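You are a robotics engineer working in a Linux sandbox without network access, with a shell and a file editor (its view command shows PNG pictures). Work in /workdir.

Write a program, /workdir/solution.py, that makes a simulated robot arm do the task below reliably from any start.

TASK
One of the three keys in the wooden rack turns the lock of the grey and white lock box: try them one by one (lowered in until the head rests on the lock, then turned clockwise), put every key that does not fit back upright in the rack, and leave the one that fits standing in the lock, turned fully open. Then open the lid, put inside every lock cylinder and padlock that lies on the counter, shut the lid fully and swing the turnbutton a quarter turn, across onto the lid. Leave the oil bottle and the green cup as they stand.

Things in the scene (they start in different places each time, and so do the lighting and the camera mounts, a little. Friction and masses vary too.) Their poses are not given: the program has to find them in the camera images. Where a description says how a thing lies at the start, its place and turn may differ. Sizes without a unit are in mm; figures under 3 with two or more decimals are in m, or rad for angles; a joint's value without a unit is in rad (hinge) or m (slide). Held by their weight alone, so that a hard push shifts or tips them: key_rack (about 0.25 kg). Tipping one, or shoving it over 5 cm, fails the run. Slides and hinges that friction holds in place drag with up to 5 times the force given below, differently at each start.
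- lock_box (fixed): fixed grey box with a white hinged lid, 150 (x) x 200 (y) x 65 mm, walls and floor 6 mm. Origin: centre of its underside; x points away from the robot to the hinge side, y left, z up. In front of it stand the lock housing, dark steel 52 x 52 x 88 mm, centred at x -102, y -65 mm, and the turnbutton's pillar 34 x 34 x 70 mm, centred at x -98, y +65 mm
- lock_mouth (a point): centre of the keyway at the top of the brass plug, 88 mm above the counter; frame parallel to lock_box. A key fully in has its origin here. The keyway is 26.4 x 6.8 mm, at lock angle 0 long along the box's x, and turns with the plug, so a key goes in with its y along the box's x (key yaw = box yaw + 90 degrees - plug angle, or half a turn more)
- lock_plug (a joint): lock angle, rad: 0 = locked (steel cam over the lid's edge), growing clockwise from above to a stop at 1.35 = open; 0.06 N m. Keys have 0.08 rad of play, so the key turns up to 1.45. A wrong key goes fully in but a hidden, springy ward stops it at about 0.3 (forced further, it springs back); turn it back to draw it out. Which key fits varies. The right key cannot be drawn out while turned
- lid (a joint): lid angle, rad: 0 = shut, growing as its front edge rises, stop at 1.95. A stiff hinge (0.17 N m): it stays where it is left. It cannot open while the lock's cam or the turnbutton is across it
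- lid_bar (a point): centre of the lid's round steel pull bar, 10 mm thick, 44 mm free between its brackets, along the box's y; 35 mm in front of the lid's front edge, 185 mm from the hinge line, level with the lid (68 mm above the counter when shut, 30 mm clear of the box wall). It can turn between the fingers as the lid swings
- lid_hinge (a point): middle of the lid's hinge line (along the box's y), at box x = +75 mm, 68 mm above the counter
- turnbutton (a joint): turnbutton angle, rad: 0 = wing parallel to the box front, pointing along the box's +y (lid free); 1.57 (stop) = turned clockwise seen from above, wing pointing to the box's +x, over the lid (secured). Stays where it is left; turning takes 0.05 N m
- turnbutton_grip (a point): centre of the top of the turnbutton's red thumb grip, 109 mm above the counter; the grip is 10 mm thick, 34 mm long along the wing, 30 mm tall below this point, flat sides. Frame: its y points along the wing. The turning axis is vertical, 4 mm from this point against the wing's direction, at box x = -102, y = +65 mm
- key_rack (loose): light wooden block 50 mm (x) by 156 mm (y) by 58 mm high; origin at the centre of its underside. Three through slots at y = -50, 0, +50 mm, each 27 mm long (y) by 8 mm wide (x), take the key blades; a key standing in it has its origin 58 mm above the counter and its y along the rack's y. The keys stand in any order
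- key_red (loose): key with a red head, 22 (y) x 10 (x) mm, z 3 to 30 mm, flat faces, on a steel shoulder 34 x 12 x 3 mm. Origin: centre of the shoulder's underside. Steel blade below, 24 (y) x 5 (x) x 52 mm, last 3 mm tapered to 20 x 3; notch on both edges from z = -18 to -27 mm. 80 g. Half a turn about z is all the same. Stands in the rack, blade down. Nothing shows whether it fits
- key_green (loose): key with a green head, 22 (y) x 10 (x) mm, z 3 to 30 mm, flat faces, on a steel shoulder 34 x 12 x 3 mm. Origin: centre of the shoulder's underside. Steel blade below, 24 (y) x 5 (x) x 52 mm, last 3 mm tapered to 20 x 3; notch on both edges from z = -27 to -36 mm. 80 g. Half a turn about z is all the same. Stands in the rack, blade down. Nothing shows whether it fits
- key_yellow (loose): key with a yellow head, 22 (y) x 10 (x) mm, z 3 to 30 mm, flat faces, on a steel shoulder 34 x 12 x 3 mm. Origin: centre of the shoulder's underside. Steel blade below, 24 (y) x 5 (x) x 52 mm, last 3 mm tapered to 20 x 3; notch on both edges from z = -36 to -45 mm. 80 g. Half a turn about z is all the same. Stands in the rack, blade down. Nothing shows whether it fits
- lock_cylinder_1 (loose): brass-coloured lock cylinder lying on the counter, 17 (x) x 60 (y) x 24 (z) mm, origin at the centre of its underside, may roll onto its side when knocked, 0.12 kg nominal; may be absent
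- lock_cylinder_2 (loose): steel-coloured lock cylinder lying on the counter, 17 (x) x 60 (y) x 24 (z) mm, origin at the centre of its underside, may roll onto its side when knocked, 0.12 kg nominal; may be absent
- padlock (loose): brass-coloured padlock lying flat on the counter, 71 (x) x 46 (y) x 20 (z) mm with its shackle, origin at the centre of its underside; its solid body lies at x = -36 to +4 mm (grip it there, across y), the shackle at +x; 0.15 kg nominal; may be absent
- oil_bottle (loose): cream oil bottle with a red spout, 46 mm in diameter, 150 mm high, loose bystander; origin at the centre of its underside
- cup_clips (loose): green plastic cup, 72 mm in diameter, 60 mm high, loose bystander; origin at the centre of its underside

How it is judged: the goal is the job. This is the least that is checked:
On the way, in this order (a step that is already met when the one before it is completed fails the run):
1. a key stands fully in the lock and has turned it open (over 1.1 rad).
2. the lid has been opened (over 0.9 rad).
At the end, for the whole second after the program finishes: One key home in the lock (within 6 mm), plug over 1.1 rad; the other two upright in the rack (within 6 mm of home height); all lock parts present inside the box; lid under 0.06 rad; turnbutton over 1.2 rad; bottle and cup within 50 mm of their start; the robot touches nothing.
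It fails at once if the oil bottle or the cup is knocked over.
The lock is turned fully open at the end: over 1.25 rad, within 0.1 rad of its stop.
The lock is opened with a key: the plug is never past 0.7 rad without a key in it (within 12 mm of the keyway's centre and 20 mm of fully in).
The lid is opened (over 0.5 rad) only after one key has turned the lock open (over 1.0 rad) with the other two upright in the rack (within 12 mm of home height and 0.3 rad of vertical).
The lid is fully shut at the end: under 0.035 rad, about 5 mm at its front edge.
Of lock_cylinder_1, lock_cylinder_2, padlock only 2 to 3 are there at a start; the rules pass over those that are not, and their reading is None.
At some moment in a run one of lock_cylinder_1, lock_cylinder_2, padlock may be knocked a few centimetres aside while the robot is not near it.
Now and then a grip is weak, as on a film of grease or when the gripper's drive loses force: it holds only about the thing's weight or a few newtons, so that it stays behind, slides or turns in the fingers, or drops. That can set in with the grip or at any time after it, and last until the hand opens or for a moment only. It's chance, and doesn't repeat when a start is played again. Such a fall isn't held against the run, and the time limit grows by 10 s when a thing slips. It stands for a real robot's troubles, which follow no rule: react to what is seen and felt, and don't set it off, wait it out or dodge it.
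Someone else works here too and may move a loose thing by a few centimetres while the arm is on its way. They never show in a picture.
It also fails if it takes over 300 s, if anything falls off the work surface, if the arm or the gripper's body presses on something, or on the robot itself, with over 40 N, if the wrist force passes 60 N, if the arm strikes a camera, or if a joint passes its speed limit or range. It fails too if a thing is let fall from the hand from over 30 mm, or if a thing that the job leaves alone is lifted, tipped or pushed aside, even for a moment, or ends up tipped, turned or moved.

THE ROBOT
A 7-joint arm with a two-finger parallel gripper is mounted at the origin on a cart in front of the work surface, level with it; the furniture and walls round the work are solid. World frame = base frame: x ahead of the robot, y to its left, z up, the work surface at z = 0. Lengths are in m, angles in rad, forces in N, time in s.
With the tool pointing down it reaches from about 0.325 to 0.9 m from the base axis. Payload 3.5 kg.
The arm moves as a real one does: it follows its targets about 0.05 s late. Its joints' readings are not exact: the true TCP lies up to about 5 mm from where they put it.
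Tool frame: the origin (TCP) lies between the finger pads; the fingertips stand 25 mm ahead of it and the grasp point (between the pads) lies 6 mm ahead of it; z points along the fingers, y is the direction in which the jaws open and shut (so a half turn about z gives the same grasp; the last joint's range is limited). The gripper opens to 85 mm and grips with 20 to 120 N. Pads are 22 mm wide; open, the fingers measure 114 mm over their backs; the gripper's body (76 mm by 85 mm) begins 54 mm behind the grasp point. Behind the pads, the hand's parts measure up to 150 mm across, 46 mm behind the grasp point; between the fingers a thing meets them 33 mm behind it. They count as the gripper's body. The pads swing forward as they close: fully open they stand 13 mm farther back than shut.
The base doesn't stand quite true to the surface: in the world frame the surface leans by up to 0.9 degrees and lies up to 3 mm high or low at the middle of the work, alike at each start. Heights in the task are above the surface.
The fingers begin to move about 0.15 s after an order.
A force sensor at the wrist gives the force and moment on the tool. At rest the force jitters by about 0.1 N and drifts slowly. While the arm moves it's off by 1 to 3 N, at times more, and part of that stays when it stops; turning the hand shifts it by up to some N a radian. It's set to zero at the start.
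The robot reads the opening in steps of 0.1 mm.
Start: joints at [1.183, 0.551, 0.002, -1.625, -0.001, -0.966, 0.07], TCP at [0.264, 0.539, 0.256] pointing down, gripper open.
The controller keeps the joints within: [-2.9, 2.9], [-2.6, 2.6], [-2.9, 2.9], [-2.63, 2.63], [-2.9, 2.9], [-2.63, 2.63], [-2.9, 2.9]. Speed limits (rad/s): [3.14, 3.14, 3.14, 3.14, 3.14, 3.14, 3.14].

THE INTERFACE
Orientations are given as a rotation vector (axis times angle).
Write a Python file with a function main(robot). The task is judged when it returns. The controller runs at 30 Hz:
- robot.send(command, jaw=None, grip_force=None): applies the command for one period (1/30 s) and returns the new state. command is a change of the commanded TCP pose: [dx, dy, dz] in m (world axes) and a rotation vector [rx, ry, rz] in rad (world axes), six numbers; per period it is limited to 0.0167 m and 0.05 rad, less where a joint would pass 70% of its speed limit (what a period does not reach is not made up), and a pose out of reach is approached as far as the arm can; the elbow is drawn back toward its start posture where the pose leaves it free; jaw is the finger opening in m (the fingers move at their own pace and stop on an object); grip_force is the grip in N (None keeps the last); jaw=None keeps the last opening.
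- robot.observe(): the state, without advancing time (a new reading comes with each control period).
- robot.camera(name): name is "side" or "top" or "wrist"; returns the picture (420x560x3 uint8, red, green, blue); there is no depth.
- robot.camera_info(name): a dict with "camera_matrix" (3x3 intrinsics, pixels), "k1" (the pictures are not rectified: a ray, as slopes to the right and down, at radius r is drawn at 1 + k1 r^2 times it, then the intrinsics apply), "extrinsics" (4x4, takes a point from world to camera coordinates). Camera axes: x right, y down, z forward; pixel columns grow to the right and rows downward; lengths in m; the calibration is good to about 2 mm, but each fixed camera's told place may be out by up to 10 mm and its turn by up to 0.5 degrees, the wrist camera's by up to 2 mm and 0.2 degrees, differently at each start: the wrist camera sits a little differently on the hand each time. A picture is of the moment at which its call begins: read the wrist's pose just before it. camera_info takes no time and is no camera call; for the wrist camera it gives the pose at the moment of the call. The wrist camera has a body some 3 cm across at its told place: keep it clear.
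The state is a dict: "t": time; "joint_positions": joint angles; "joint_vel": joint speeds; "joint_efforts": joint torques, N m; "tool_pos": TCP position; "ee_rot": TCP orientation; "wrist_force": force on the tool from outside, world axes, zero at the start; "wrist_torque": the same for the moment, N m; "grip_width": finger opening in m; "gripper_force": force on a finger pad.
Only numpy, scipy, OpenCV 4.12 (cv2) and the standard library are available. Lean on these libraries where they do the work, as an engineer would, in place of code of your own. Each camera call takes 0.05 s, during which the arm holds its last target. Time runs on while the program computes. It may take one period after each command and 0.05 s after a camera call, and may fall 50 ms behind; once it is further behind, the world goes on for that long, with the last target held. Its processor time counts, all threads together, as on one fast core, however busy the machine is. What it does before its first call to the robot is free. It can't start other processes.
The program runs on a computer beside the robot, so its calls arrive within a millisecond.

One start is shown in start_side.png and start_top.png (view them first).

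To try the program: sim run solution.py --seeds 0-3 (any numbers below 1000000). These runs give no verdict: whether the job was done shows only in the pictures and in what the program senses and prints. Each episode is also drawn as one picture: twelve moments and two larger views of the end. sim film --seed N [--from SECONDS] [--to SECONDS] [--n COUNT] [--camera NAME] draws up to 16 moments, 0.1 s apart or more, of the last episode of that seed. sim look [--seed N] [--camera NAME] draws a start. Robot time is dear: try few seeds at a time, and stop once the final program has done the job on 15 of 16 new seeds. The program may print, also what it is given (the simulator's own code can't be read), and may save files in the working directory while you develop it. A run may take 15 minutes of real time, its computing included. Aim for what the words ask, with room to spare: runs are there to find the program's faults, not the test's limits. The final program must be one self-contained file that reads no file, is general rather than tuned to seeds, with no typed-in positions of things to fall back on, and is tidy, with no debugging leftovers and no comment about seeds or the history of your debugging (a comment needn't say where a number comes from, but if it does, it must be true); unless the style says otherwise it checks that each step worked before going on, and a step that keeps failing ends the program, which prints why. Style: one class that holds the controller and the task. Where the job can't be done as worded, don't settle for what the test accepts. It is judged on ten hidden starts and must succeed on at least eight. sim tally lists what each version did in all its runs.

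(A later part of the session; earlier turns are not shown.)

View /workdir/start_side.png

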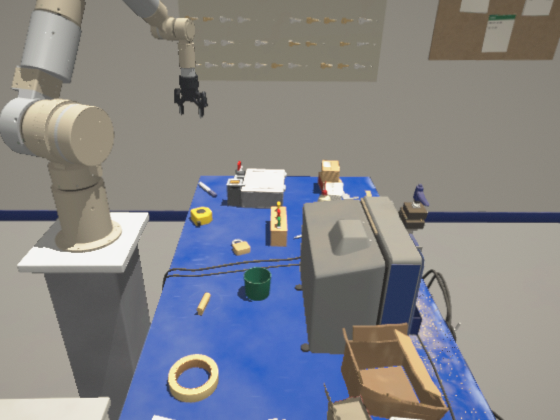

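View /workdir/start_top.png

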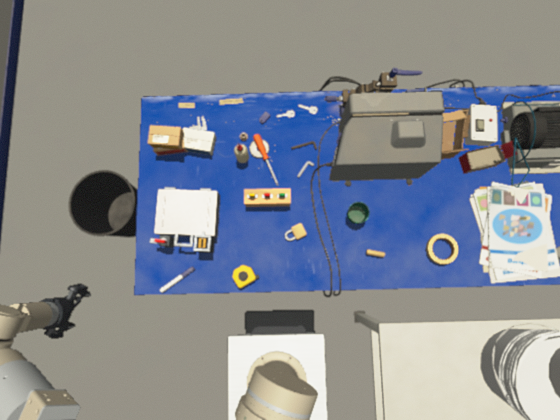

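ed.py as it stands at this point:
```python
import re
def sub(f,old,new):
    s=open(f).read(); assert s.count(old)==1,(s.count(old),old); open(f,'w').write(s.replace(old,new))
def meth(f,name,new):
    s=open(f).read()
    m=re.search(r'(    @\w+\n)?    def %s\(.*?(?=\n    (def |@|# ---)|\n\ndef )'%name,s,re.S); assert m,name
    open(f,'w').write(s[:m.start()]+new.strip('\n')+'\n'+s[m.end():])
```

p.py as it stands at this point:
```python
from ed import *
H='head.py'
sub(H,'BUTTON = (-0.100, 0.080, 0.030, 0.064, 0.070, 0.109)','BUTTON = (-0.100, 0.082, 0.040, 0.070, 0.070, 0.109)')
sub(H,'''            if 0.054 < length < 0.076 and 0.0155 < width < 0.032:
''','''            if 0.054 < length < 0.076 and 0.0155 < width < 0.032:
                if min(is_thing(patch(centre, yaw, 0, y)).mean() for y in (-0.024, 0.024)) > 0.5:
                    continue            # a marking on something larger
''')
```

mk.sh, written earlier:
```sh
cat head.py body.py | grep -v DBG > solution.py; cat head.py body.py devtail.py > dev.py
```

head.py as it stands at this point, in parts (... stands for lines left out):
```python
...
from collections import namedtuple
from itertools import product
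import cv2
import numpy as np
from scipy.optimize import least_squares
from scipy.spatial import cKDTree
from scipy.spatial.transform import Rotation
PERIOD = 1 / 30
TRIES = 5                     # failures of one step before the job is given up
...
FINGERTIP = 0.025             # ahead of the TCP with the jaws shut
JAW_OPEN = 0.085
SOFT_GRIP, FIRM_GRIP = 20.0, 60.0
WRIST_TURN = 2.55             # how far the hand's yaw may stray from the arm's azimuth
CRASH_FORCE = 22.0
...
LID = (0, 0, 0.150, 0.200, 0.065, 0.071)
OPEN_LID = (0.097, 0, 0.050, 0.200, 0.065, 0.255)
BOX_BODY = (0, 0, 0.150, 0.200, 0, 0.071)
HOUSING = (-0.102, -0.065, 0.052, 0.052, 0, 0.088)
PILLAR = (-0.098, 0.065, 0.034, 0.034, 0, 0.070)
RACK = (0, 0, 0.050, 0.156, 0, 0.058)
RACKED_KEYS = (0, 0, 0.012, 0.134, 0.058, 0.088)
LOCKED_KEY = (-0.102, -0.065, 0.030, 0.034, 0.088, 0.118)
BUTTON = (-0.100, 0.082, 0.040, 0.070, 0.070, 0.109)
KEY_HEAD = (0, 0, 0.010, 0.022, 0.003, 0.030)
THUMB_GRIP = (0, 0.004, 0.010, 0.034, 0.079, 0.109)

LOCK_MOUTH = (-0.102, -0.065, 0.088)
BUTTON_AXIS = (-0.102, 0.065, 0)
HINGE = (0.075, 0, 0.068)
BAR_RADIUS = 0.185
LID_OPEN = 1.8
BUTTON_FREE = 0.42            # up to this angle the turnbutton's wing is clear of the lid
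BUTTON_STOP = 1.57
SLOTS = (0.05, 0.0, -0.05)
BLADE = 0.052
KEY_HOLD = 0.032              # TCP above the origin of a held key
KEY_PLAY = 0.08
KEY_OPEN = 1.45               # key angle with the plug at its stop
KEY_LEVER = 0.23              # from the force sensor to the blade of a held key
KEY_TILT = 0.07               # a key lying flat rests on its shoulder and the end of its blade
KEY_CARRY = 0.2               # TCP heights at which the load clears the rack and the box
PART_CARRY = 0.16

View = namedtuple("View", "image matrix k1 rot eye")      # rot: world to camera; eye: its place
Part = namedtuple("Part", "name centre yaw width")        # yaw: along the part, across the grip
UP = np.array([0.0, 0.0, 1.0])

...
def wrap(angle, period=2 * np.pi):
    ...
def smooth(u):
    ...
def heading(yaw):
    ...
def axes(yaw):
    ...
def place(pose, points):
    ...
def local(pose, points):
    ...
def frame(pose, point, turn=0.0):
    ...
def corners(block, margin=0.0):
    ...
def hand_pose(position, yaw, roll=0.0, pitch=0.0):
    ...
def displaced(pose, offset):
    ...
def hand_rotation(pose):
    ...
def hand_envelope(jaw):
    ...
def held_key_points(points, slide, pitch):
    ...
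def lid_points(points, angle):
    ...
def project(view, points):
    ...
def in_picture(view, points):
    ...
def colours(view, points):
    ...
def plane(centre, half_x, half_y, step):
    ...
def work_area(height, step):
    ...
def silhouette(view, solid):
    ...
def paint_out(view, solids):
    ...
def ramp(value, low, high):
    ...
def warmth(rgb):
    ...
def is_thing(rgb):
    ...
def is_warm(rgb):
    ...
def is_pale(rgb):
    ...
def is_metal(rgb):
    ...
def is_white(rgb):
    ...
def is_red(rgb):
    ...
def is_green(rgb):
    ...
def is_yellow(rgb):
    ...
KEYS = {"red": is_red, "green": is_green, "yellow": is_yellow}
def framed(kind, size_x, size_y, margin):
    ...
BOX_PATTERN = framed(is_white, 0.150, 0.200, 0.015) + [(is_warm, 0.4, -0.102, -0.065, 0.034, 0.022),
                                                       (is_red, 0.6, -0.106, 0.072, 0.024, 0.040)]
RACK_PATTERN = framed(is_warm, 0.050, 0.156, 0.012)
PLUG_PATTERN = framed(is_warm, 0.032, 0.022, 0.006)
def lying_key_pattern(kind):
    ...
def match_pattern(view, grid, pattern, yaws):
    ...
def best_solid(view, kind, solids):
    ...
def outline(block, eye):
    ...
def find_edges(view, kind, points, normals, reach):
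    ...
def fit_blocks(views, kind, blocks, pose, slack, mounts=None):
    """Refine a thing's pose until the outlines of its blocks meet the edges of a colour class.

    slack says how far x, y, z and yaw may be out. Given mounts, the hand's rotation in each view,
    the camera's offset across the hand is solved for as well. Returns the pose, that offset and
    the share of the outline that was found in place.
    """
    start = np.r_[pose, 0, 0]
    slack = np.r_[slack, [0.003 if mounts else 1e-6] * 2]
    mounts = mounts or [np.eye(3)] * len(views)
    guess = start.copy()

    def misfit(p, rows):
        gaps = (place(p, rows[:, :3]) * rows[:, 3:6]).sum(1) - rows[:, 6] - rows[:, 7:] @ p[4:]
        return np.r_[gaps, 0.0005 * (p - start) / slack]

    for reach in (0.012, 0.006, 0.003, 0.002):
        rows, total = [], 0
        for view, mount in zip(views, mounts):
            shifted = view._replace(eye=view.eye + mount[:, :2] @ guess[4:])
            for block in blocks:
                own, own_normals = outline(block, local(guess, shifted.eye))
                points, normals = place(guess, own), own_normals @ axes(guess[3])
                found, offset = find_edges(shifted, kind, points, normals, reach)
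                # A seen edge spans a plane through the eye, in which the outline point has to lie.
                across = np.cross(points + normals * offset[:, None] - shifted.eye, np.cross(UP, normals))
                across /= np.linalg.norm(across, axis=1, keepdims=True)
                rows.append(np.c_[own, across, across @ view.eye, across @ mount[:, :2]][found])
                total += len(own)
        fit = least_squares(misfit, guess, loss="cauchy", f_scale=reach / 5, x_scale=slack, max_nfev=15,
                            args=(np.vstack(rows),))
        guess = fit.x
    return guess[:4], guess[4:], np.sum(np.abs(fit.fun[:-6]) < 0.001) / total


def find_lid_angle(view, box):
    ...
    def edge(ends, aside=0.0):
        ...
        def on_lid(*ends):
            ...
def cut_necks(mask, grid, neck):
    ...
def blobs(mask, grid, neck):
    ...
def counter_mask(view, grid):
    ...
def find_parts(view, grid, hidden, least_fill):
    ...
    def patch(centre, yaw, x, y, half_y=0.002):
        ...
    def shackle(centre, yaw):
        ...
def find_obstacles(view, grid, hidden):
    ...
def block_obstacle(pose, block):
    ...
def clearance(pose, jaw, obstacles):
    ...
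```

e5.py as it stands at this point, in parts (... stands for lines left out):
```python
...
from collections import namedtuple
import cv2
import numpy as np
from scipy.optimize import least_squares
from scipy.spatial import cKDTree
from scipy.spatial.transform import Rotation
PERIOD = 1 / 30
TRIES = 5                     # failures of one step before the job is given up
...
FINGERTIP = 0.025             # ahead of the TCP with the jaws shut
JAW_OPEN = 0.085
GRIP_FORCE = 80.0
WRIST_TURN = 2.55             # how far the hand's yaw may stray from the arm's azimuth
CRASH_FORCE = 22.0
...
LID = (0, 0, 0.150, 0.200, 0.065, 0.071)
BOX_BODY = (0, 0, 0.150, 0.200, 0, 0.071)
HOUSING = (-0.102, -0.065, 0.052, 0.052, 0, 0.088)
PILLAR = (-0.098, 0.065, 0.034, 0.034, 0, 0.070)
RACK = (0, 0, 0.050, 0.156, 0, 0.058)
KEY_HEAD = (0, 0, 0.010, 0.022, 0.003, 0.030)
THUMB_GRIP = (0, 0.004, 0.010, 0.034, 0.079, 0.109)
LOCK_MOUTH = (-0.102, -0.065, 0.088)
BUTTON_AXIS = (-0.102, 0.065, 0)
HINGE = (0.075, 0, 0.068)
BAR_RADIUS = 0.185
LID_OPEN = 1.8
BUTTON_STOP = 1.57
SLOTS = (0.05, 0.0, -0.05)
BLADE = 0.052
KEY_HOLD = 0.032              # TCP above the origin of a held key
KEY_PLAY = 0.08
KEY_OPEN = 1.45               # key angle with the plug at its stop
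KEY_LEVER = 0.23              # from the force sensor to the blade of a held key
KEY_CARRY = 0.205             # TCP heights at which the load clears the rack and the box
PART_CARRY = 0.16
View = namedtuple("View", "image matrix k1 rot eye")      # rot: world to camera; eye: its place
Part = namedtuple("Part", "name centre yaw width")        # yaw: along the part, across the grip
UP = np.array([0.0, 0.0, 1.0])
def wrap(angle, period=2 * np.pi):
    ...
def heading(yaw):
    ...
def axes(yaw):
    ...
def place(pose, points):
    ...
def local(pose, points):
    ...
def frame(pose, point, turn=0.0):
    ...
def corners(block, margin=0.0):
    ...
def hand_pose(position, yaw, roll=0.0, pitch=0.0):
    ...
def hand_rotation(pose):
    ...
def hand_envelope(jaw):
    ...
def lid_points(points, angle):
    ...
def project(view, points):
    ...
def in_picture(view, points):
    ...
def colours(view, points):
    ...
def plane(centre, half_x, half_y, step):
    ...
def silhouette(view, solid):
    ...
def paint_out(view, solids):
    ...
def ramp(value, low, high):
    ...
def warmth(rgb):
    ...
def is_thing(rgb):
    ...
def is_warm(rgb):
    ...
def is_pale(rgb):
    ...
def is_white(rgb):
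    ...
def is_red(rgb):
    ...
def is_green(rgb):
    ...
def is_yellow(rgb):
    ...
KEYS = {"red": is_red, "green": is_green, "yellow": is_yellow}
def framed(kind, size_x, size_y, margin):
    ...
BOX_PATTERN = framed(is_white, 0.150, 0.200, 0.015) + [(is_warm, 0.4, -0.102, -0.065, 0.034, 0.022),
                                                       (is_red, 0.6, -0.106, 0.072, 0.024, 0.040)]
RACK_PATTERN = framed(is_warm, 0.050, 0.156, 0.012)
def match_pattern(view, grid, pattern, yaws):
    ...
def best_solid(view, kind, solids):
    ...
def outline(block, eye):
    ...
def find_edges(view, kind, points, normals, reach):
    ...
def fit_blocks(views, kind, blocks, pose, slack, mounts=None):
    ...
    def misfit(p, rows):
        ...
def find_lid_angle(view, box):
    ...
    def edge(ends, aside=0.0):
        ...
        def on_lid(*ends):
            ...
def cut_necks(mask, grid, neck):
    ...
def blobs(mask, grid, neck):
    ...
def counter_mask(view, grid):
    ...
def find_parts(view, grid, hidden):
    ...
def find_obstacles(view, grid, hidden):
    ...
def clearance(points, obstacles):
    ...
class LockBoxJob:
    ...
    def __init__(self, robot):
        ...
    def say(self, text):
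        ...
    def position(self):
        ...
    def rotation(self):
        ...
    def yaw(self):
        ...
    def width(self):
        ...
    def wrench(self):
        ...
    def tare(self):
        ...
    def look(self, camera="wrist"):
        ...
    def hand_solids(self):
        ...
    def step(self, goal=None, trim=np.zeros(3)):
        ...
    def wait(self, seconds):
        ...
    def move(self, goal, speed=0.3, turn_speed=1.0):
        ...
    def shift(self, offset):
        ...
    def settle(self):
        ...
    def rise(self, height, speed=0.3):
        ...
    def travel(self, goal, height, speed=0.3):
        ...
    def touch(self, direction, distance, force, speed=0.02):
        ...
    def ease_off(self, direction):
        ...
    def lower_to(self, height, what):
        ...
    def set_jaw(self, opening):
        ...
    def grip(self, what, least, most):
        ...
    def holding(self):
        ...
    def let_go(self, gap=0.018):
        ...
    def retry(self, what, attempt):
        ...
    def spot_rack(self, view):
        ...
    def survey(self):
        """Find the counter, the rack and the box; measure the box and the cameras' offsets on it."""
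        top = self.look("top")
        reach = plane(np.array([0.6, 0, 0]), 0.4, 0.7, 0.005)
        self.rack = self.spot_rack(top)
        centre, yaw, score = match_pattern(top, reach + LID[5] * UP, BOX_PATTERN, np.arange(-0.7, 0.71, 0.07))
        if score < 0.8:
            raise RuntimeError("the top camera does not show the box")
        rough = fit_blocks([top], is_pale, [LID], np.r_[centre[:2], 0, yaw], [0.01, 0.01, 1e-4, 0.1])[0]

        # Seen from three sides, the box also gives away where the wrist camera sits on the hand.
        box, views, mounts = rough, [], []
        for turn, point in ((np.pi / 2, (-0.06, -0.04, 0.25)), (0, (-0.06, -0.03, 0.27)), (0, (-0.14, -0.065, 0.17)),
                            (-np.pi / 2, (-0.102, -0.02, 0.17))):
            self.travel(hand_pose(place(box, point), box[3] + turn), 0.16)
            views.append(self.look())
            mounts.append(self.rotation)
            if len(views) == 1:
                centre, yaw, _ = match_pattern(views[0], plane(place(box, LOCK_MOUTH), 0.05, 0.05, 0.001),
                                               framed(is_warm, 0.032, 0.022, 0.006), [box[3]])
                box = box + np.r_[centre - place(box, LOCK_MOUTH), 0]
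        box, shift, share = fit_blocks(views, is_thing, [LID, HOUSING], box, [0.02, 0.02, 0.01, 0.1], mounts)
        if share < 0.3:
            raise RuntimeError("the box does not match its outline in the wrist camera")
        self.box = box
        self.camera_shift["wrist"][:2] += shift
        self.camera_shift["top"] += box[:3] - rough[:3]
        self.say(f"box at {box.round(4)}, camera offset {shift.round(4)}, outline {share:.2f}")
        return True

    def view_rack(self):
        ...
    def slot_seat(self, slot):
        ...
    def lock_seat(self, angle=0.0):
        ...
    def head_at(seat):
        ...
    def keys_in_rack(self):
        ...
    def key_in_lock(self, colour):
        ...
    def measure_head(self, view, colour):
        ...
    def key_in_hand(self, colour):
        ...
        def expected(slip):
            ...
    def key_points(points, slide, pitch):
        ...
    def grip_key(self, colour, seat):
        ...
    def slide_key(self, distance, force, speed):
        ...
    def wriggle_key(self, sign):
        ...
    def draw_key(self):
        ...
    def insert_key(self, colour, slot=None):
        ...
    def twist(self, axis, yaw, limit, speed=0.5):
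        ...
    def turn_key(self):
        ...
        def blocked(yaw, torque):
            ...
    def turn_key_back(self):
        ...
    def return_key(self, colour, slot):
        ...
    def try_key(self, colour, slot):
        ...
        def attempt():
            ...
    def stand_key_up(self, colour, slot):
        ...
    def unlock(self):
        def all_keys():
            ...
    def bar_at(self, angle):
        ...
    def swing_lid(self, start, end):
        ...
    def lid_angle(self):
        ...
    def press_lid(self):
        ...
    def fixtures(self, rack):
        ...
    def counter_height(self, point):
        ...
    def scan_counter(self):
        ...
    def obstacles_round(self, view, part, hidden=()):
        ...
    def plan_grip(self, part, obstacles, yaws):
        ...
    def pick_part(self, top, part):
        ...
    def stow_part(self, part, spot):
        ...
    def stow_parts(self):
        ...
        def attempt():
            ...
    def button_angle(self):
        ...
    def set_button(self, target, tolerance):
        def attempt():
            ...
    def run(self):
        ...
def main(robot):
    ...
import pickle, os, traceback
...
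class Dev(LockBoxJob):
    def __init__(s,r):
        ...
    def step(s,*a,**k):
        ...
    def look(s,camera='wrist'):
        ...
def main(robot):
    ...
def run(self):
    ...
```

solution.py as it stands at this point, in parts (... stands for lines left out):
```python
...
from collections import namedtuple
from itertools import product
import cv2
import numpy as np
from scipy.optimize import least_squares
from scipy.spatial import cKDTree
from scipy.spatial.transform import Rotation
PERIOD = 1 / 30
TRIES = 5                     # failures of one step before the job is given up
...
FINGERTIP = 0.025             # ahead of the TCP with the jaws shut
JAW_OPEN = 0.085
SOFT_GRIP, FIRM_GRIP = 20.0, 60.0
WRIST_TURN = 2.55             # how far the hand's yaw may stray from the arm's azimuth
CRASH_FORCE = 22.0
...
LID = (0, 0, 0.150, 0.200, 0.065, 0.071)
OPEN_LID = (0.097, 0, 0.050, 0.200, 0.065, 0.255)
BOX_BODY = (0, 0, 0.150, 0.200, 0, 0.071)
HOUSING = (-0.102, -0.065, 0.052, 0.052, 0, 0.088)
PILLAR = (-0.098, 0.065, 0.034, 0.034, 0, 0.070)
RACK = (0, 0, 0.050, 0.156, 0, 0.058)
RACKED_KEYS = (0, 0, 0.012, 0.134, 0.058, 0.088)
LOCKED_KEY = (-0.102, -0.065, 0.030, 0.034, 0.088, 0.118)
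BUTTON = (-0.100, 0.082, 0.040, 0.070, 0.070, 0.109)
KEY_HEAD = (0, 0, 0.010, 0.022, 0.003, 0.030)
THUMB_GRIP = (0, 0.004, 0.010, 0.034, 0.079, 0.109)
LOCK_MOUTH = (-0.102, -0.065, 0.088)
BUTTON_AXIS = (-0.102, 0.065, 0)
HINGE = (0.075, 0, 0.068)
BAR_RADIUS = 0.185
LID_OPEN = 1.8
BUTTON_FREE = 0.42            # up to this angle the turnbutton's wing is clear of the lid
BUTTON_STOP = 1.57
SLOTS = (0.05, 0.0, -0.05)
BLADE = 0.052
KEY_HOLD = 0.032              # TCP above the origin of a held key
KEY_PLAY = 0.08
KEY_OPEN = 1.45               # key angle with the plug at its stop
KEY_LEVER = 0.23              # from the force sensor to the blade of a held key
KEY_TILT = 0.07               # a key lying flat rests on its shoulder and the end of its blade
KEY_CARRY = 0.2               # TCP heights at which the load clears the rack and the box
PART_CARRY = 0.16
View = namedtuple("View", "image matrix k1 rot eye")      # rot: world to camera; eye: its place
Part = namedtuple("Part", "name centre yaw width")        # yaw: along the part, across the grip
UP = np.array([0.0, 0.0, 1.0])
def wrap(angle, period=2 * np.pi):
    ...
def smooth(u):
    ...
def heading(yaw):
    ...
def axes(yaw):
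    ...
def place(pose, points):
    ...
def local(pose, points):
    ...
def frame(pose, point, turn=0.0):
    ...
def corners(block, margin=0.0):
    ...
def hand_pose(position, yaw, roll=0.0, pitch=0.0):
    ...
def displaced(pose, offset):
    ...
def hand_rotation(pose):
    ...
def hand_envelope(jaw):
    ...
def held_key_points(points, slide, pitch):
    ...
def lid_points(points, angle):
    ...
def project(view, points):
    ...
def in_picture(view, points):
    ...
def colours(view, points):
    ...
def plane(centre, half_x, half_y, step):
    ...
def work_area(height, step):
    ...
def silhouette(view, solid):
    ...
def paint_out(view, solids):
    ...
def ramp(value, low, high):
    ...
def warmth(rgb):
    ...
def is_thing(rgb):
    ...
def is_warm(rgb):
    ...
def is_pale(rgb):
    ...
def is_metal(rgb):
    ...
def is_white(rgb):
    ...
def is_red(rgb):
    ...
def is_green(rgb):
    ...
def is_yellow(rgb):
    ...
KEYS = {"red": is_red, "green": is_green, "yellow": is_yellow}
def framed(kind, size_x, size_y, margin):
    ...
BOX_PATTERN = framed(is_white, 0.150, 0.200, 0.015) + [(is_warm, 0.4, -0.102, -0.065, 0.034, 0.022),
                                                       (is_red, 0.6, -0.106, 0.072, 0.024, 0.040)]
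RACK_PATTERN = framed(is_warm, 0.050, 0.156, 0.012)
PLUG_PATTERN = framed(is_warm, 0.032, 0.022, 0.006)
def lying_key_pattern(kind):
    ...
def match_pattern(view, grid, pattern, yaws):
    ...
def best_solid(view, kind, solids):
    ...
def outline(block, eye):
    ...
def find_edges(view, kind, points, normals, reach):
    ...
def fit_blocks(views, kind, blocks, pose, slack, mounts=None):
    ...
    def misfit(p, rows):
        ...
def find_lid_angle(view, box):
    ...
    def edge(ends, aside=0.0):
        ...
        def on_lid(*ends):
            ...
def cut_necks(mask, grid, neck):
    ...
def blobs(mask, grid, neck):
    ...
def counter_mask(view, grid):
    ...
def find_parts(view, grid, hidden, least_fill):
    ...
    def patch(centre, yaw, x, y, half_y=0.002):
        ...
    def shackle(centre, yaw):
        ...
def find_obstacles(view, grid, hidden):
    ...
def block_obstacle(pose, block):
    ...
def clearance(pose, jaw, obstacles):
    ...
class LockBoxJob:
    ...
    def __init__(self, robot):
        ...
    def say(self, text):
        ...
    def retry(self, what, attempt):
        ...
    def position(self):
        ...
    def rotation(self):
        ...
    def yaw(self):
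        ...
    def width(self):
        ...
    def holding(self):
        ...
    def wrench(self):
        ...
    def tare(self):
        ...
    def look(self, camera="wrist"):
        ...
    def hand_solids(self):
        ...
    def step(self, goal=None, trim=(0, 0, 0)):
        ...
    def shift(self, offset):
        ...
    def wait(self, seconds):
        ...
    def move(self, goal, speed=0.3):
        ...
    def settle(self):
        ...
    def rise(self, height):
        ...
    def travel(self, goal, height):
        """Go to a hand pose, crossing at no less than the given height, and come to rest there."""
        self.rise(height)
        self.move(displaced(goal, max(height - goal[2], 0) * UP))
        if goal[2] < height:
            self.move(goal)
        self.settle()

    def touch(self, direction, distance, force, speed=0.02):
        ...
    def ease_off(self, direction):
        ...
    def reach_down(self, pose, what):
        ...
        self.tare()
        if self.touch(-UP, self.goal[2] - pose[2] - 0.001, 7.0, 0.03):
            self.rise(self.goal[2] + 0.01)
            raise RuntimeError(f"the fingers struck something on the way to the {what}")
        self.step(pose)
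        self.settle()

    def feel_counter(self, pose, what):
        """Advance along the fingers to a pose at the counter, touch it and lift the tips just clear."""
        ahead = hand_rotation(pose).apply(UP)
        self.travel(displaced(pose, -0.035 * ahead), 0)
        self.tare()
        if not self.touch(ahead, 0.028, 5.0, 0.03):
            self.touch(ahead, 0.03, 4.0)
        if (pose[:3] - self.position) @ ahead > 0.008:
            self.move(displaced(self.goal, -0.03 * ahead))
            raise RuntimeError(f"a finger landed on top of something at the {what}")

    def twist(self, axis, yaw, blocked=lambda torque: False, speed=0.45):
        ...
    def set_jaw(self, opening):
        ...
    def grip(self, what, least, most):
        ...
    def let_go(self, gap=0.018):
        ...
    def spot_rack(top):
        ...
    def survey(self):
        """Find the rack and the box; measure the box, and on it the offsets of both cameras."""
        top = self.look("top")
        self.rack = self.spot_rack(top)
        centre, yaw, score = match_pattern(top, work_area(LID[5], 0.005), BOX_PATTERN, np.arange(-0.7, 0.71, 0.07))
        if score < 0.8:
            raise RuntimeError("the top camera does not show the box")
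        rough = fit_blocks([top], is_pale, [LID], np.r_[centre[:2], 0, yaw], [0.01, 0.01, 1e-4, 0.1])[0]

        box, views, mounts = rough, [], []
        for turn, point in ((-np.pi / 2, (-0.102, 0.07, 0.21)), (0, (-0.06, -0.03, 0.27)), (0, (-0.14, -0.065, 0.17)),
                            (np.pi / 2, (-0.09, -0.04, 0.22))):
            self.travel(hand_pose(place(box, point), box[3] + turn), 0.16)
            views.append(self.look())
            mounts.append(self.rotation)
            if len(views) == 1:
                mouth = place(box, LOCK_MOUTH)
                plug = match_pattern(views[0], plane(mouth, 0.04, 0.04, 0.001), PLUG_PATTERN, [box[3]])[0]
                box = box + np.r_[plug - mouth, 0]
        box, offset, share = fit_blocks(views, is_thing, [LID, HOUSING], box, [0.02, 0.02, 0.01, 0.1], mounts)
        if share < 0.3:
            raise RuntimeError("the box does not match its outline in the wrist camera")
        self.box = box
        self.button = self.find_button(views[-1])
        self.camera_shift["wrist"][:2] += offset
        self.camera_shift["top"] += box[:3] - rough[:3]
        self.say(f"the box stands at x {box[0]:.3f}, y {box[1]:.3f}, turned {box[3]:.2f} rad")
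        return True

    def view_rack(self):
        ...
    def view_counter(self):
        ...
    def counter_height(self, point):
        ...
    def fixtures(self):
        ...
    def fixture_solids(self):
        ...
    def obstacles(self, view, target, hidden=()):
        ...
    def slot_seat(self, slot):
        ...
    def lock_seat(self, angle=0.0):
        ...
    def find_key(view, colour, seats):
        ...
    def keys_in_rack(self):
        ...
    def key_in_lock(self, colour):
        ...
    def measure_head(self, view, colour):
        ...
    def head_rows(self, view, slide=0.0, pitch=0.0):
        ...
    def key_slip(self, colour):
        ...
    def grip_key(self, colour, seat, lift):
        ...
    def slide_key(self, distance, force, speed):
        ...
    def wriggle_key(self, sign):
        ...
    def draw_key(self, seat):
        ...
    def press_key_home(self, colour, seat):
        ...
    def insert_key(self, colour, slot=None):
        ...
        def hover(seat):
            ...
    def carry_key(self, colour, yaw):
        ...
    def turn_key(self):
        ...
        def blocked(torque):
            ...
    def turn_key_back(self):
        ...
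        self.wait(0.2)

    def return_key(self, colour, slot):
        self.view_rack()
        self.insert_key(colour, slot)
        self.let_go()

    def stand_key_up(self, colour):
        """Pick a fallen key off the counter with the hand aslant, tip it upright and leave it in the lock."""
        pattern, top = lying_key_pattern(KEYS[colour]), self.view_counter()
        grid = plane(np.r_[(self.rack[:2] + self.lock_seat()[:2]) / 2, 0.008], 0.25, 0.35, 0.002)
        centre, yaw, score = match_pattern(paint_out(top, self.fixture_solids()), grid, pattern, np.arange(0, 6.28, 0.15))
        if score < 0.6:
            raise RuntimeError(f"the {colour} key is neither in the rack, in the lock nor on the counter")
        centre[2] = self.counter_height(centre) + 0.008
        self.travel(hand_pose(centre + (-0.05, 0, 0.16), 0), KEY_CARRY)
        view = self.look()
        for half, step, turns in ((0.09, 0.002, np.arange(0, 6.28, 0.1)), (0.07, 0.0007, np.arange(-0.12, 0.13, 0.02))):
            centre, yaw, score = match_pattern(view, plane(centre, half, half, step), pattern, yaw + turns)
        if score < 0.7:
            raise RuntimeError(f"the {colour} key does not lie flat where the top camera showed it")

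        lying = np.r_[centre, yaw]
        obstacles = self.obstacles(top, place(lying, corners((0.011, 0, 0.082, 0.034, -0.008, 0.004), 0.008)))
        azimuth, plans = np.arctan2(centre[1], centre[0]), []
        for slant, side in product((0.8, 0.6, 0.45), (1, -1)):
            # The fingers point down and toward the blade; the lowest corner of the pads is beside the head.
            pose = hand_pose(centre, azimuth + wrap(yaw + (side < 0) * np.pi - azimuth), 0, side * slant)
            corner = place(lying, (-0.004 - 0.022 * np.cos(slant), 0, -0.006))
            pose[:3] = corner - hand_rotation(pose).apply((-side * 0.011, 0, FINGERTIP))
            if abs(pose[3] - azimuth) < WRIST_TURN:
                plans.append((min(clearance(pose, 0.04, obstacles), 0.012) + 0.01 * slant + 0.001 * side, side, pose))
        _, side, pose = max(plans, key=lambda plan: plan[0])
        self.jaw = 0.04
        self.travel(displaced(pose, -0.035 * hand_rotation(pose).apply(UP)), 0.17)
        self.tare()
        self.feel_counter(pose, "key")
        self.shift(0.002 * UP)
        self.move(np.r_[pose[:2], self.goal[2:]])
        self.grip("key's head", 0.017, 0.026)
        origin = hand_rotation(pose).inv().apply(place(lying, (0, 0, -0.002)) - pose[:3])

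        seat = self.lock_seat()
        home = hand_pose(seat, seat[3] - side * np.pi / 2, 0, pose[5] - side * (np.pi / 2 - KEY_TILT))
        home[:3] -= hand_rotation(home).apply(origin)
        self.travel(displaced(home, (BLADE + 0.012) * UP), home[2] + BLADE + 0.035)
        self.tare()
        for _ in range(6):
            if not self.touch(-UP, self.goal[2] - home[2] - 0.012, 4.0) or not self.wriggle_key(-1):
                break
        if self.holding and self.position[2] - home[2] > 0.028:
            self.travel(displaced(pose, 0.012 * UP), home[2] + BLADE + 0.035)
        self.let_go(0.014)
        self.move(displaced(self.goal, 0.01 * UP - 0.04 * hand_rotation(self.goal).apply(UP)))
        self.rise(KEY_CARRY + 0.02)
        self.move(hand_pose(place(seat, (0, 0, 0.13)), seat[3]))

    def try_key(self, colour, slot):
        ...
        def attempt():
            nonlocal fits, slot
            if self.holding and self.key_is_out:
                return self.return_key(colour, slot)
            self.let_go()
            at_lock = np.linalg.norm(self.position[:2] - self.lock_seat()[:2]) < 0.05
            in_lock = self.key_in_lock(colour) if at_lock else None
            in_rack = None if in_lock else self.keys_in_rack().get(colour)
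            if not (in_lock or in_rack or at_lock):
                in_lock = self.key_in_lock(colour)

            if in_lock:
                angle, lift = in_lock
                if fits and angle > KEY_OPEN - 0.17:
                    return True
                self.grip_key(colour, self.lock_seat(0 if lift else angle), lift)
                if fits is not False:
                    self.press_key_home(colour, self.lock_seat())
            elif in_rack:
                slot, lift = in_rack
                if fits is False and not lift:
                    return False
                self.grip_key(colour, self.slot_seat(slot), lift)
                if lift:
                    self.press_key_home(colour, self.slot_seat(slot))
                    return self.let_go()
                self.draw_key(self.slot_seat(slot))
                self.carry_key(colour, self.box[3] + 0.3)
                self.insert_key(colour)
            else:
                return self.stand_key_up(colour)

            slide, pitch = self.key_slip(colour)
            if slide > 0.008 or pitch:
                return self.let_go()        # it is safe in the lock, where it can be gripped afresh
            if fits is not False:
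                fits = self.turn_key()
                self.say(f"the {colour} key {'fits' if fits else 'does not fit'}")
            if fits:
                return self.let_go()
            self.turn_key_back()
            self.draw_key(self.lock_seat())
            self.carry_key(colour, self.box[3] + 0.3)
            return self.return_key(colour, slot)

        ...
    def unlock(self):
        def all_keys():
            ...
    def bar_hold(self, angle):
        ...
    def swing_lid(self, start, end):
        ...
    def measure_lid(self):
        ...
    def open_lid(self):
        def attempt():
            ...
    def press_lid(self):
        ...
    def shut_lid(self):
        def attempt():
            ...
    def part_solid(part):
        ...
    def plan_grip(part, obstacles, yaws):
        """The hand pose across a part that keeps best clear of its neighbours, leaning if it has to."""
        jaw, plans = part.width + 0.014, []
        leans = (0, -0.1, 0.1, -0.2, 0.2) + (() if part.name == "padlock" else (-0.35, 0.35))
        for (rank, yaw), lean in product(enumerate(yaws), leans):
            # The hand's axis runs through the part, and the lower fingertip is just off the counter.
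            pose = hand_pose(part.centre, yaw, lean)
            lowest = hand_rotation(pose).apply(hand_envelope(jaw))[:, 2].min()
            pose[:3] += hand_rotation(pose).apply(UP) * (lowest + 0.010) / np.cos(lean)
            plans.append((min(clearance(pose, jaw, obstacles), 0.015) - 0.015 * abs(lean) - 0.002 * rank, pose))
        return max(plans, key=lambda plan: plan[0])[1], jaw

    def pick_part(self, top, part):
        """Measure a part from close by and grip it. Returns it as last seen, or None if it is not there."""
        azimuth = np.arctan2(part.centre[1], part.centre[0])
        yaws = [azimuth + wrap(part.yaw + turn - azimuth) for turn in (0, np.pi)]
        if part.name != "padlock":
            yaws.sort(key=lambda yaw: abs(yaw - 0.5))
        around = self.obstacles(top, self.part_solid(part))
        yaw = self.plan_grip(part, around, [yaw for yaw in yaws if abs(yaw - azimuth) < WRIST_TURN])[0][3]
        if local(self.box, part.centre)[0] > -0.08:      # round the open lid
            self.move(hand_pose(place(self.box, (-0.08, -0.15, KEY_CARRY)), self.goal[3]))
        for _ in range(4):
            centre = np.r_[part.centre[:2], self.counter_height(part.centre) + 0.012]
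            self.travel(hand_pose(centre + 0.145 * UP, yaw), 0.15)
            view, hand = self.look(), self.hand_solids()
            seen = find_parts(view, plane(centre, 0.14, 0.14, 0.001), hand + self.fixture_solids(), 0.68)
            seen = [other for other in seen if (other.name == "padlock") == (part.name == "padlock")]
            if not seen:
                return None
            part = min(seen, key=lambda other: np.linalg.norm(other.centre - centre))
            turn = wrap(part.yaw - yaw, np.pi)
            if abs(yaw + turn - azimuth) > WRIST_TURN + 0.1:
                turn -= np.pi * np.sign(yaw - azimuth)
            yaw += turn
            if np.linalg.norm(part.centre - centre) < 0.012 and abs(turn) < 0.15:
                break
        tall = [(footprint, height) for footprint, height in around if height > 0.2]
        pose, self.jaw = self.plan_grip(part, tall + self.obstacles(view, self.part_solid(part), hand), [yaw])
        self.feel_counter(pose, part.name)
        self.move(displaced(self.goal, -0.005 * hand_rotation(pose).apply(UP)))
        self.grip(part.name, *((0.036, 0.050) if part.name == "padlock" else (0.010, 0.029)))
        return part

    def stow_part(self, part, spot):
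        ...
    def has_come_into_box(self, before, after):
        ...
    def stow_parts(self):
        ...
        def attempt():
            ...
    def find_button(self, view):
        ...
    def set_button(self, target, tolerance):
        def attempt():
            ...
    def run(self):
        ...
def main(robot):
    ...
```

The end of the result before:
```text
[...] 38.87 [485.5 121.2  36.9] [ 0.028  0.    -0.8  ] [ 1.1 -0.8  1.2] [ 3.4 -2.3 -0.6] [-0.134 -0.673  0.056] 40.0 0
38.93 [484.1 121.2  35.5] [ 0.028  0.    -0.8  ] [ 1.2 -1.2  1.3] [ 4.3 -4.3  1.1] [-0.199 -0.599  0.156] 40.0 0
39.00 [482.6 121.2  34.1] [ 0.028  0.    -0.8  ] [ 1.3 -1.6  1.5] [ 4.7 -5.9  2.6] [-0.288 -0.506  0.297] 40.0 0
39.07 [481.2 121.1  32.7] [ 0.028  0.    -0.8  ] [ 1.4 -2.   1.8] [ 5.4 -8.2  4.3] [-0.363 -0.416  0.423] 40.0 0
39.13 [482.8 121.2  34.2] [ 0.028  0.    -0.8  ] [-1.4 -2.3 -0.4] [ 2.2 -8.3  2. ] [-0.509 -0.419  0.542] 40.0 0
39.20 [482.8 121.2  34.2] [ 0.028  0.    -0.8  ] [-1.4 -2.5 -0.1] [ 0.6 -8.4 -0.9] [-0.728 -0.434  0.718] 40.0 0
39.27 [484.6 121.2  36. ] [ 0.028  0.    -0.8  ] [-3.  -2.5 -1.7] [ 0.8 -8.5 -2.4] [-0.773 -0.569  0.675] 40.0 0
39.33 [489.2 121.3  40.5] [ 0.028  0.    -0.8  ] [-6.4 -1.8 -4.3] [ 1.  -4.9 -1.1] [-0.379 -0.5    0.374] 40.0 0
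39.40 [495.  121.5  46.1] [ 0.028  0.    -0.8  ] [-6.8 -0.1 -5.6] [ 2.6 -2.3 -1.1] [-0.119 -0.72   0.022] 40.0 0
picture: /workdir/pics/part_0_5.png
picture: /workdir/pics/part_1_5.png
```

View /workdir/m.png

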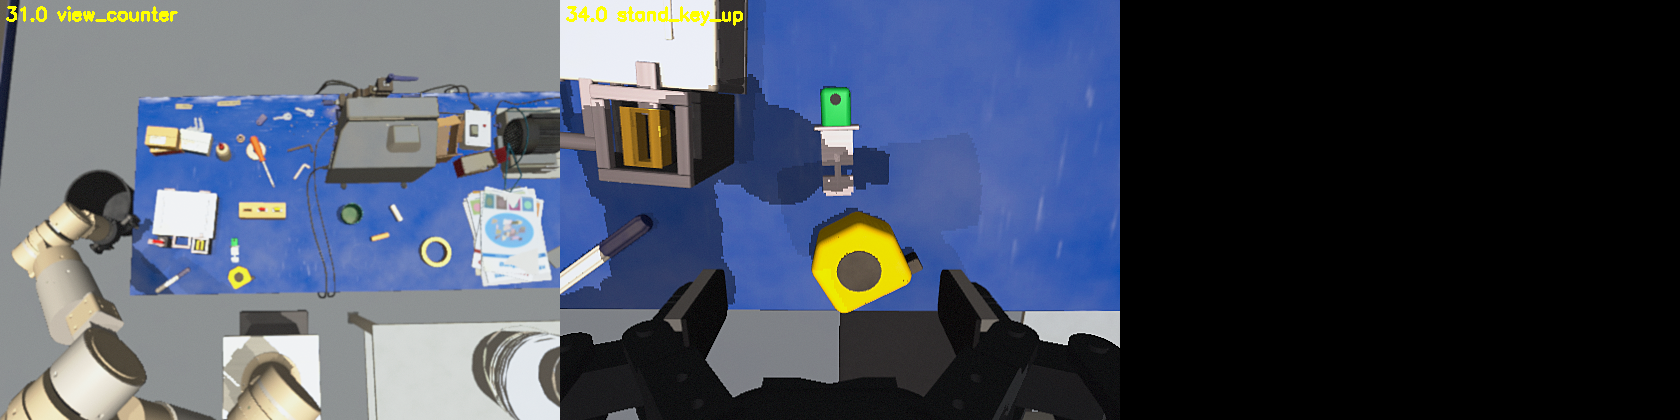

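```bash
cd /workdir; cat > t6.py <<'E'
exec(open('head.py').read())
import pickle,glob
np.set_printoptions(precision=4,suppress=True,linewidth=200)
def fit(views,mounts,box,tilt):
    # level the world about the lock mouth by a trial lean
    c=place(box,LOCK_MOUTH); R=Rotation.from_rotvec([*tilt,0]).as_matrix()
    vs=[v._replace(rot=v.rot@R,eye=(v.eye-c)@R+c) for v in views]
    return fit_blocks(vs,is_thing,[LID,HOUSING],box,[.02,.02,.01,.1],[R.T@m for m in mounts])
from scipy.optimize import minimize
src=open('head.py').read().replace("np.sum(np.abs(fit.fun[:-6]) < 0.001) / total","(np.sum(np.abs(fit.fun[:-6]) < 0.001) / total, np.sum(np.exp(-(fit.fun[:-6]/.0005)**2))/total)"); exec(src)
for f in sorted(glob.glob('d/run_*.pkl')):
    L,S=pickle.load(open(f,'rb')); box=S[-1][5]
    V=[View(*s[3]) for s in S[1:5]]; M=[Rotation.from_rotvec(s[4]['ee_rot']).as_matrix() for s in S[1:5]]
    b,o,s=fit(V,M,box,(0,0)); 
    r=minimize(lambda t:-fit(V,M,box,t)[2][1],[0,0],method='Nelder-Mead',options=dict(initial_simplex=[[0,0],[.01,0],[0,.01]],maxfev=50))
    b2,o2,s2=fit(V,M,box,r.x)
    print(f,place(b,LOCK_MOUTH),o,np.array(s),'|',r.x,place(b2,LOCK_MOUTH),o2,np.array(s2))
E
python3 t6.py
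```

```text
d/run_5306.pkl [0.4308 0.2148 0.0838] [0.0006 0.0011] [0.5371 0.3458] | [-0.0158  0.0049] [0.431  0.2152 0.0853] [0.0005 0.001 ] [0.5625 0.4639]
d/run_5468.pkl [0.4447 0.2162 0.0834] [-0.0009  0.0019] [0.4219 0.3115] | [-0.0297  0.0033] [0.4459 0.2177 0.0839] [-0.      0.0008] [0.5059 0.4122]
d/run_5475.pkl [0.4453 0.2168 0.0816] [0.0005 0.001 ] [0.5723 0.3777] | [-0.0148  0.0035] [0.4455 0.2173 0.0827] [0.0004 0.0009] [0.5938 0.4804]
d/run_5500.pkl [0.4387 0.2203 0.0836] [0.002  0.0004] [0.5469 0.3692] | [-0.0152  0.0051] [0.439  0.2207 0.0844] [0.002  0.0003] [0.5918 0.4676]
d/run_5532.pkl [0.446  0.2241 0.0838] [-0.002   0.0012] [0.4219 0.3147] | [-0.0283  0.0019] [0.4472 0.2254 0.0843] [-0.0012  0.0002] [0.5137 0.4342]
d/run_5540.pkl [0.4466 0.2248 0.0824] [-0.0007  0.0004] [0.5293 0.384 ] | [-0.016  0.003] [0.4469 0.2251 0.0835] [-0.0009  0.0003] [0.5547 0.4616]
d/run_5544.pkl [0.4419 0.2599 0.0835] [0.0017 0.0007] [0.5703 0.4258] | [-0.0131 -0.0007] [0.442  0.2602 0.084 ] [0.0016 0.0006] [0.5898 0.5174]
d/run_5869.pkl [0.4983 0.1178 0.0856] [0.0017 0.0024] [0.543  0.3548] | [-0.0152  0.0024] [0.4984 0.1183 0.0865] [0.0016 0.0023] [0.5781 0.466 ]
```

```bash
cd /workdir; cat > p.py <<'E'
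from ed import *
H='head.py';B='body.py'
sub(B,'''        for turn, point in ((-np.pi / 2, (-0.102, 0.07, 0.21)), (0, (-0.06, -0.03, 0.27)), (0, (-0.14, -0.065, 0.17)),
                            (np.pi / 2, (-0.09, -0.04, 0.22))):''','''        for turn, point in ((np.pi / 2, (-0.06, -0.04, 0.25)), (0, (-0.06, -0.03, 0.27)), (0, (-0.14, -0.065, 0.17)),
                            (-np.pi / 2, (-0.102, -0.02, 0.17))):''')
sub(B,'self.find_button(views[-1])','self.find_button(views[0])')
meth(B,'stand_key_up','''
    def find_fallen_key(self, colour):
        """The pose of a key that lies on the counter, with its blade toward +x, and the top view."""
        pattern, top = lying_key_pattern(KEYS[colour]), self.view_counter()
        grid = plane(np.r_[(self.rack[:2] + self.lock_seat()[:2]) / 2, 0.008], 0.25, 0.35, 0.002)
        centre, yaw, score = match_pattern(paint_out(top, self.fixture_solids()), grid, pattern, np.arange(0, 6.28, 0.2))
        self.say(f"DBG lying {centre} {yaw} {score:.2f}")
        if score < 0.8:
            raise RuntimeError(f"the {colour} key is neither in the rack, in the lock nor on the counter")
        centre[2] = self.counter_height(centre) + 0.008
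        self.travel(hand_pose(centre + (-0.05, 0, 0.17), 0), 0.17)
        view = self.look()
        for half, step, turns in ((0.1, 0.002, np.arange(0, 6.28, 0.1)), (0.07, 0.0007, np.arange(-0.12, 0.13, 0.02))):
            centre, yaw, score = match_pattern(view, plane(centre, half, half, step), pattern, yaw + turns)
        self.say(f"DBG lying {centre} {yaw} {score:.2f}")
        if score < 0.8:
            raise RuntimeError(f"the {colour} key does not lie flat where the top camera showed it")
        return np.r_[centre, yaw], top

    @staticmethod
    def slanted_hold(lying, obstacles):
        """A free hand pose that points down and toward the blade of a lying key, or None."""
        azimuth = np.arctan2(lying[1], lying[0])
        for side in (1, -1):
            pose = hand_pose(lying, azimuth + wrap(lying[3] + (side < 0) * np.pi - azimuth), 0, side * KEY_SLANT)
            # The lowest corner of the pads goes beside the middle of the head.
            pose[:3] = place(lying, (-0.019, 0, -0.006)) - hand_rotation(pose).apply((-side * 0.011, 0, FINGERTIP))
            if abs(pose[3] - azimuth) < WRIST_TURN - 0.3 and clearance(pose, 0.04, obstacles) > 0.012:
                return pose
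        return None

    def shift_fallen_key(self, lying, top, obstacles):
        """Lay a fallen key down on the nearest bare spot with room for the slanted hand; returns its new pose."""
        offsets = plane(np.zeros(3), 0.12, 0.15, 0.03).reshape(-1, 3)
        spots = sorted((np.r_[lying[:3] + offset, lying[3] + turn] for offset in offsets
                        for turn in (0, -0.8, 0.8, -1.57, 1.57)),
                       key=lambda spot: np.linalg.norm(spot[:2] - lying[:2]) + 0.03 * abs(spot[3] - lying[3]))
        top = paint_out(top, [place(lying, corners(LYING_KEY, 0.008))])
        room = plane(np.array([0.01, 0, 0]), 0.06, 0.036, 0.006)
        spot = next((spot for spot in spots if is_thing(colours(top, place(spot, room))).max() < 0.5
                     and self.slanted_hold(spot, obstacles) is not None), None)
        if spot is None:
            raise RuntimeError("there is no room to pick the fallen key up")
        azimuth, turn = np.arctan2(lying[1], lying[0]), spot[3] - lying[3]
        yaw = azimuth + wrap(lying[3] + turn / 2 - azimuth, np.pi) - turn / 2
        head = Part("key", place(lying, (-0.018, 0, 0.004)), lying[3], 0.022)
        pose, self.jaw = self.plan_grip(head, obstacles, [yaw])
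        self.say(f"DBG shift to {spot}")
        self.feel_counter(pose, "key", 0.002)
        self.grip("key's head", 0.017, 0.026)
        down = np.r_[place(spot, local(lying, self.goal[:3])), yaw + turn, pose[4:]]
        self.travel(displaced(down, 0.012 * UP), 0.13)
        if not self.holding:
            raise RuntimeError("the key slipped out of the fingers")
        self.tare()
        self.touch(-UP, 0.02, 4.0)
        self.let_go(0.012)
        return spot

    def stand_key_up(self, colour):
        """Pick a fallen key off the counter with the hand aslant, tip it upright and leave it in the lock."""
        lying, top = self.find_fallen_key(colour)
        obstacles = self.obstacles(top, place(lying, corners(LYING_KEY, 0.008)))
        if self.slanted_hold(lying, obstacles) is None:
            lying = self.shift_fallen_key(lying, top, obstacles)
        pose, self.jaw = self.slanted_hold(lying, obstacles), 0.04
        self.feel_counter(pose, "key", 0.002)
        self.move(np.r_[pose[:2], self.goal[2:]])
        self.grip("key's head", 0.017, 0.026)
        origin = hand_rotation(pose).inv().apply(place(lying, (0, 0, -0.002)) - pose[:3])

        seat, side = self.lock_seat(), np.sign(pose[5])
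        home = hand_pose(seat, seat[3] - side * np.pi / 2, 0, pose[5] - side * (np.pi / 2 - KEY_TILT))
        home[:3] -= hand_rotation(home).apply(origin)
        crossing = home[2] + BLADE + 0.035
        self.travel(displaced(home, (BLADE + 0.012) * UP), crossing)
        self.tare()
        for _ in range(6):
            if not self.touch(-UP, self.goal[2] - home[2] - 0.012, 4.0) or not self.wriggle_key(-1):
                break
        self.say(f"DBG stood {self.position[2] - home[2]:.4f}")
        entered = self.position[2] - home[2] < 0.028
        if self.holding and not entered:
            self.travel(displaced(pose, 0.01 * UP), crossing)
        self.let_go(0.014)
        self.move(displaced(self.goal, 0.01 * UP - 0.04 * hand_rotation(self.goal).apply(UP)))
        self.rise(KEY_CARRY + 0.02)
        self.move(hand_pose(place(seat, (0, 0, 0.13)), seat[3]))
        if not entered:
            raise RuntimeError("the fallen key does not go into the lock")
''')
meth(B,'feel_counter','''
    def feel_counter(self, pose, what, back):
        """Advance along the fingers to a pose at the counter, touch it and draw the tips back a little."""
        ahead = hand_rotation(pose).apply(UP)
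        self.travel(displaced(pose, -0.035 * ahead), 0.15 if np.linalg.norm((pose - self.goal)[[0, 1, 5]]) > 0.03 else 0)
        self.tare()
        if not self.touch(ahead, 0.028, 5.0, 0.03):
            self.touch(ahead, 0.03, 4.0)
        short = (pose[:3] - self.position) @ ahead
        self.say(f"DBG short {short:.4f}")
        self.move(displaced(self.goal, -back * ahead))
        if short > 0.008:
            raise RuntimeError(f"a finger landed on top of something at the {what}")
''')
sub(B,'''        self.feel_counter(pose, part.name)
        self.move(displaced(self.goal, -0.005 * hand_rotation(pose).apply(UP)))
''','''        self.feel_counter(pose, part.name, 0.005)
''')
sub(B,'''(() if part.name == "padlock" else (-0.35, 0.35))''','''((-0.35, 0.35) if "cylinder" in part.name else ())''')
sub(B,"self.travel(displaced(pose, -0.035 * ahead), 0.15 if np.linalg.norm((pose - self.goal)[[0, 1, 5]]) > 0.03 else 0)","self.travel(displaced(pose, -0.035 * ahead), 0.15)")
sub(H,'THUMB_GRIP =','LYING_KEY = (0.011, 0, 0.082, 0.034, -0.008, 0.004)\nTHUMB_GRIP =')
sub(H,'KEY_CARRY = 0.2 ','KEY_SLANT = 0.8               # of the hand as it picks up a lying key\nKEY_CARRY = 0.2 ')
sub(B,'''        self.rise(height)
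        self.move(displaced(goal, max(height - goal[2], 0) * UP))
        if goal[2] < height:
            self.move(goal)
''','''        self.rise(height)
        if goal[2] < height and np.linalg.norm(np.delete(goal - self.goal, 2)) > 0.003:
            self.move(displaced(goal, (height - goal[2]) * UP))
        self.move(goal)
''')
E
python3 p.py; sh mk.sh; cat > h6.py <<'E'
def carry_key(self,colour,yaw):
    if not hasattr(self,'dropped'):
        self.dropped=1; rng=np.random.default_rng(int(self.box[0]*1e3))
        self.rise(.2); p=place(self.box,(-0.102,-0.16,0)); y=rng.uniform(-1.5,2.5); pt=rng.choice([-.35,.35])
        self.move(hand_pose(np.r_[p[:2],.2],y,pt,0)); self.move(hand_pose(np.r_[p[:2],.13],y,pt,0));self.tare(); self.touch(-UP,.03,4,.03); self.set_jaw(.04); self.wait(.5); self.rise(.2); self.move(hand_pose(np.r_[p[:2],.2],y)); self.set_jaw(0)
    LockBoxJob.carry_key(self,colour,yaw)
def run(self):
    try: self.survey(); self.unlock()
    except TimeoutError as e: print(e)
Dev.run=run; Dev.carry_key=carry_key
E
cat dev.py h6.py > e6.py; sim run e6.py --seeds 5-6 | grep -v 'DBG find'
```

```text
seed 5: ran (88.44 s, 1.09 s of it while the program computed)
  peaks (forces smoothed over 0.04 s; joint_speed as a share of its limit): {'wrist_N': 32.53, 'joint_speed': 0.72}; upsets: ['lock_cylinder_2 knocked at 61.9 s']
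  printed:
    [  8.9 s] DBG button -0.06 0.83
    [  8.9 s] the box stands at x 0.554, y 0.280, turned -0.09 rad
    [  8.9 s] DBG z -0.0056 offset [-0.0007  0.0004] share 0.53 top [-0.0048  0.003  -0.0056]
    [ 18.6 s] DBG marks [-0.6105 -2.8861]
    [ 26.2 s] try the green key: the key slipped out of the fingers
    [ 32.7 s] DBG lying [0.4433 0.1404 0.008 ] 4.0 1.34
    [ 35.1 s] DBG lying [0.446  0.1384 0.0049] 4.04 1.41
    DBG plan (np.float64(0.001969904576683802), array([0.4604, 0.15  , 0.0288, 0.8984, 0.2   , 0.    ]))
    [ 35.1 s] DBG shift to [0.356  0.1984 0.0049 5.61  ]
    [ 40.2 s] DBG short -0.0024
    [ 55.5 s] DBG short -0.0077
    [ 66.2 s] DBG wriggle 2.80 [ 0.0009 -0.0027  0.    ]
    [ 69.5 s] DBG wriggle 3.00 [0.003 0.    0.   ]
    [ 75.2 s] DBG stood 0.0161
    [ 82.7 s] try the green key: the arm cannot reach its goal
    [ 84.2 s] try the green key: the arm cannot reach its goal
    [ 85.7 s] try the green key: the arm cannot reach its goal
    [ 87.1 s] try the green key: the arm cannot reach its goal
    could not try the green key: the arm cannot reach its goal
    d/run_5540.pkl
seed 6: ran (179.84 s, 3.74 s of it while the program computed)
  peaks (forces smoothed over 0.04 s; joint_speed as a share of its limit): {'wrist_N': 24.83, 'joint_speed': 0.7}; upsets: ['lock_cylinder_1 knocked at 21.8 s']
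  printed:
    [  9.0 s] DBG button 0.16 0.83
    [  9.0 s] the box stands at x 0.540, y 0.234, turned -0.05 rad
    [  9.0 s] DBG z -0.0032 offset [0.0009 0.0005] share 0.55 top [-0.0041  0.0051 -0.0032]
    [ 18.5 s] DBG marks [-0.4706 -2.446 ]
    [ 27.4 s] try the green key: the key slipped out of the fingers
    [ 34.9 s] DBG lying [0.4296 0.0873 0.008 ] 4.2 1.17
    [ 37.4 s] DBG lying [0.4323 0.0873 0.0081] 4.28 1.45
    DBG plan (np.float64(0.0006248725782801328), array([0.4435, 0.102 , 0.0319, 1.1384, 0.2   , 0.    ]))
    [ 37.4 s] DBG shift to [ 0.3723 -0.0027  0.0081  3.48  ]
    [ 42.9 s] DBG short -0.0053
    [ 54.2 s] DBG short -0.0075
    [ 65.9 s] DBG stood 0.0548
    [ 72.7 s] try the green key: the fallen key does not go into the lock
    [ 78.5 s] DBG lying [ 0.3696 -0.0027  0.008 ] 3.6 1.22
    [ 81.2 s] DBG lying [ 0.3716 -0.002   0.0096] 3.58 1.45
    DBG plan (np.float64(0.012447383544509265), array([0.3887, 0.0041, 0.0312, 0.4384, 0.1   , 0.    ]))
    [ 81.2 s] DBG shift to [ 0.3716 -0.032   0.0096  3.58  ]
    [ 85.5 s] DBG short -0.0061
    [ 96.4 s] DBG short -0.0099
    [107.8 s] DBG stood 0.0536
    [114.6 s] try the green key: the fallen key does not go into the lock
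    [120.4 s] DBG lying [ 0.3716 -0.0327  0.008 ] 3.6 1.23
    [123.2 s] DBG lying [ 0.3723 -0.032   0.01  ] 3.6 1.45
    [128.3 s] DBG short -0.0103
    [139.8 s] DBG stood 0.0532
    [146.6 s] try the green key: the fallen key does not go into the lock
    [152.2 s] DBG lying [ 0.3716 -0.0307  0.008 ] 3.8000000000000003 1.19
    [154.9 s] DBG lying [ 0.3736 -0.03    0.01  ] 10.0 1.45
    [160.1 s] DBG short -0.0102
    [171.5 s] DBG stood 0.0535
    [178.4 s] try the green key: the fallen key does not go into the lock
    could not try the green key: the fallen key does not go into the lock
    d/run_5404.pkl
seed 5 drawn, picture: /workdir/pics/film_34_5.png
seed 6 drawn, picture: /workdir/pics/film_34_6.png
2 run
```

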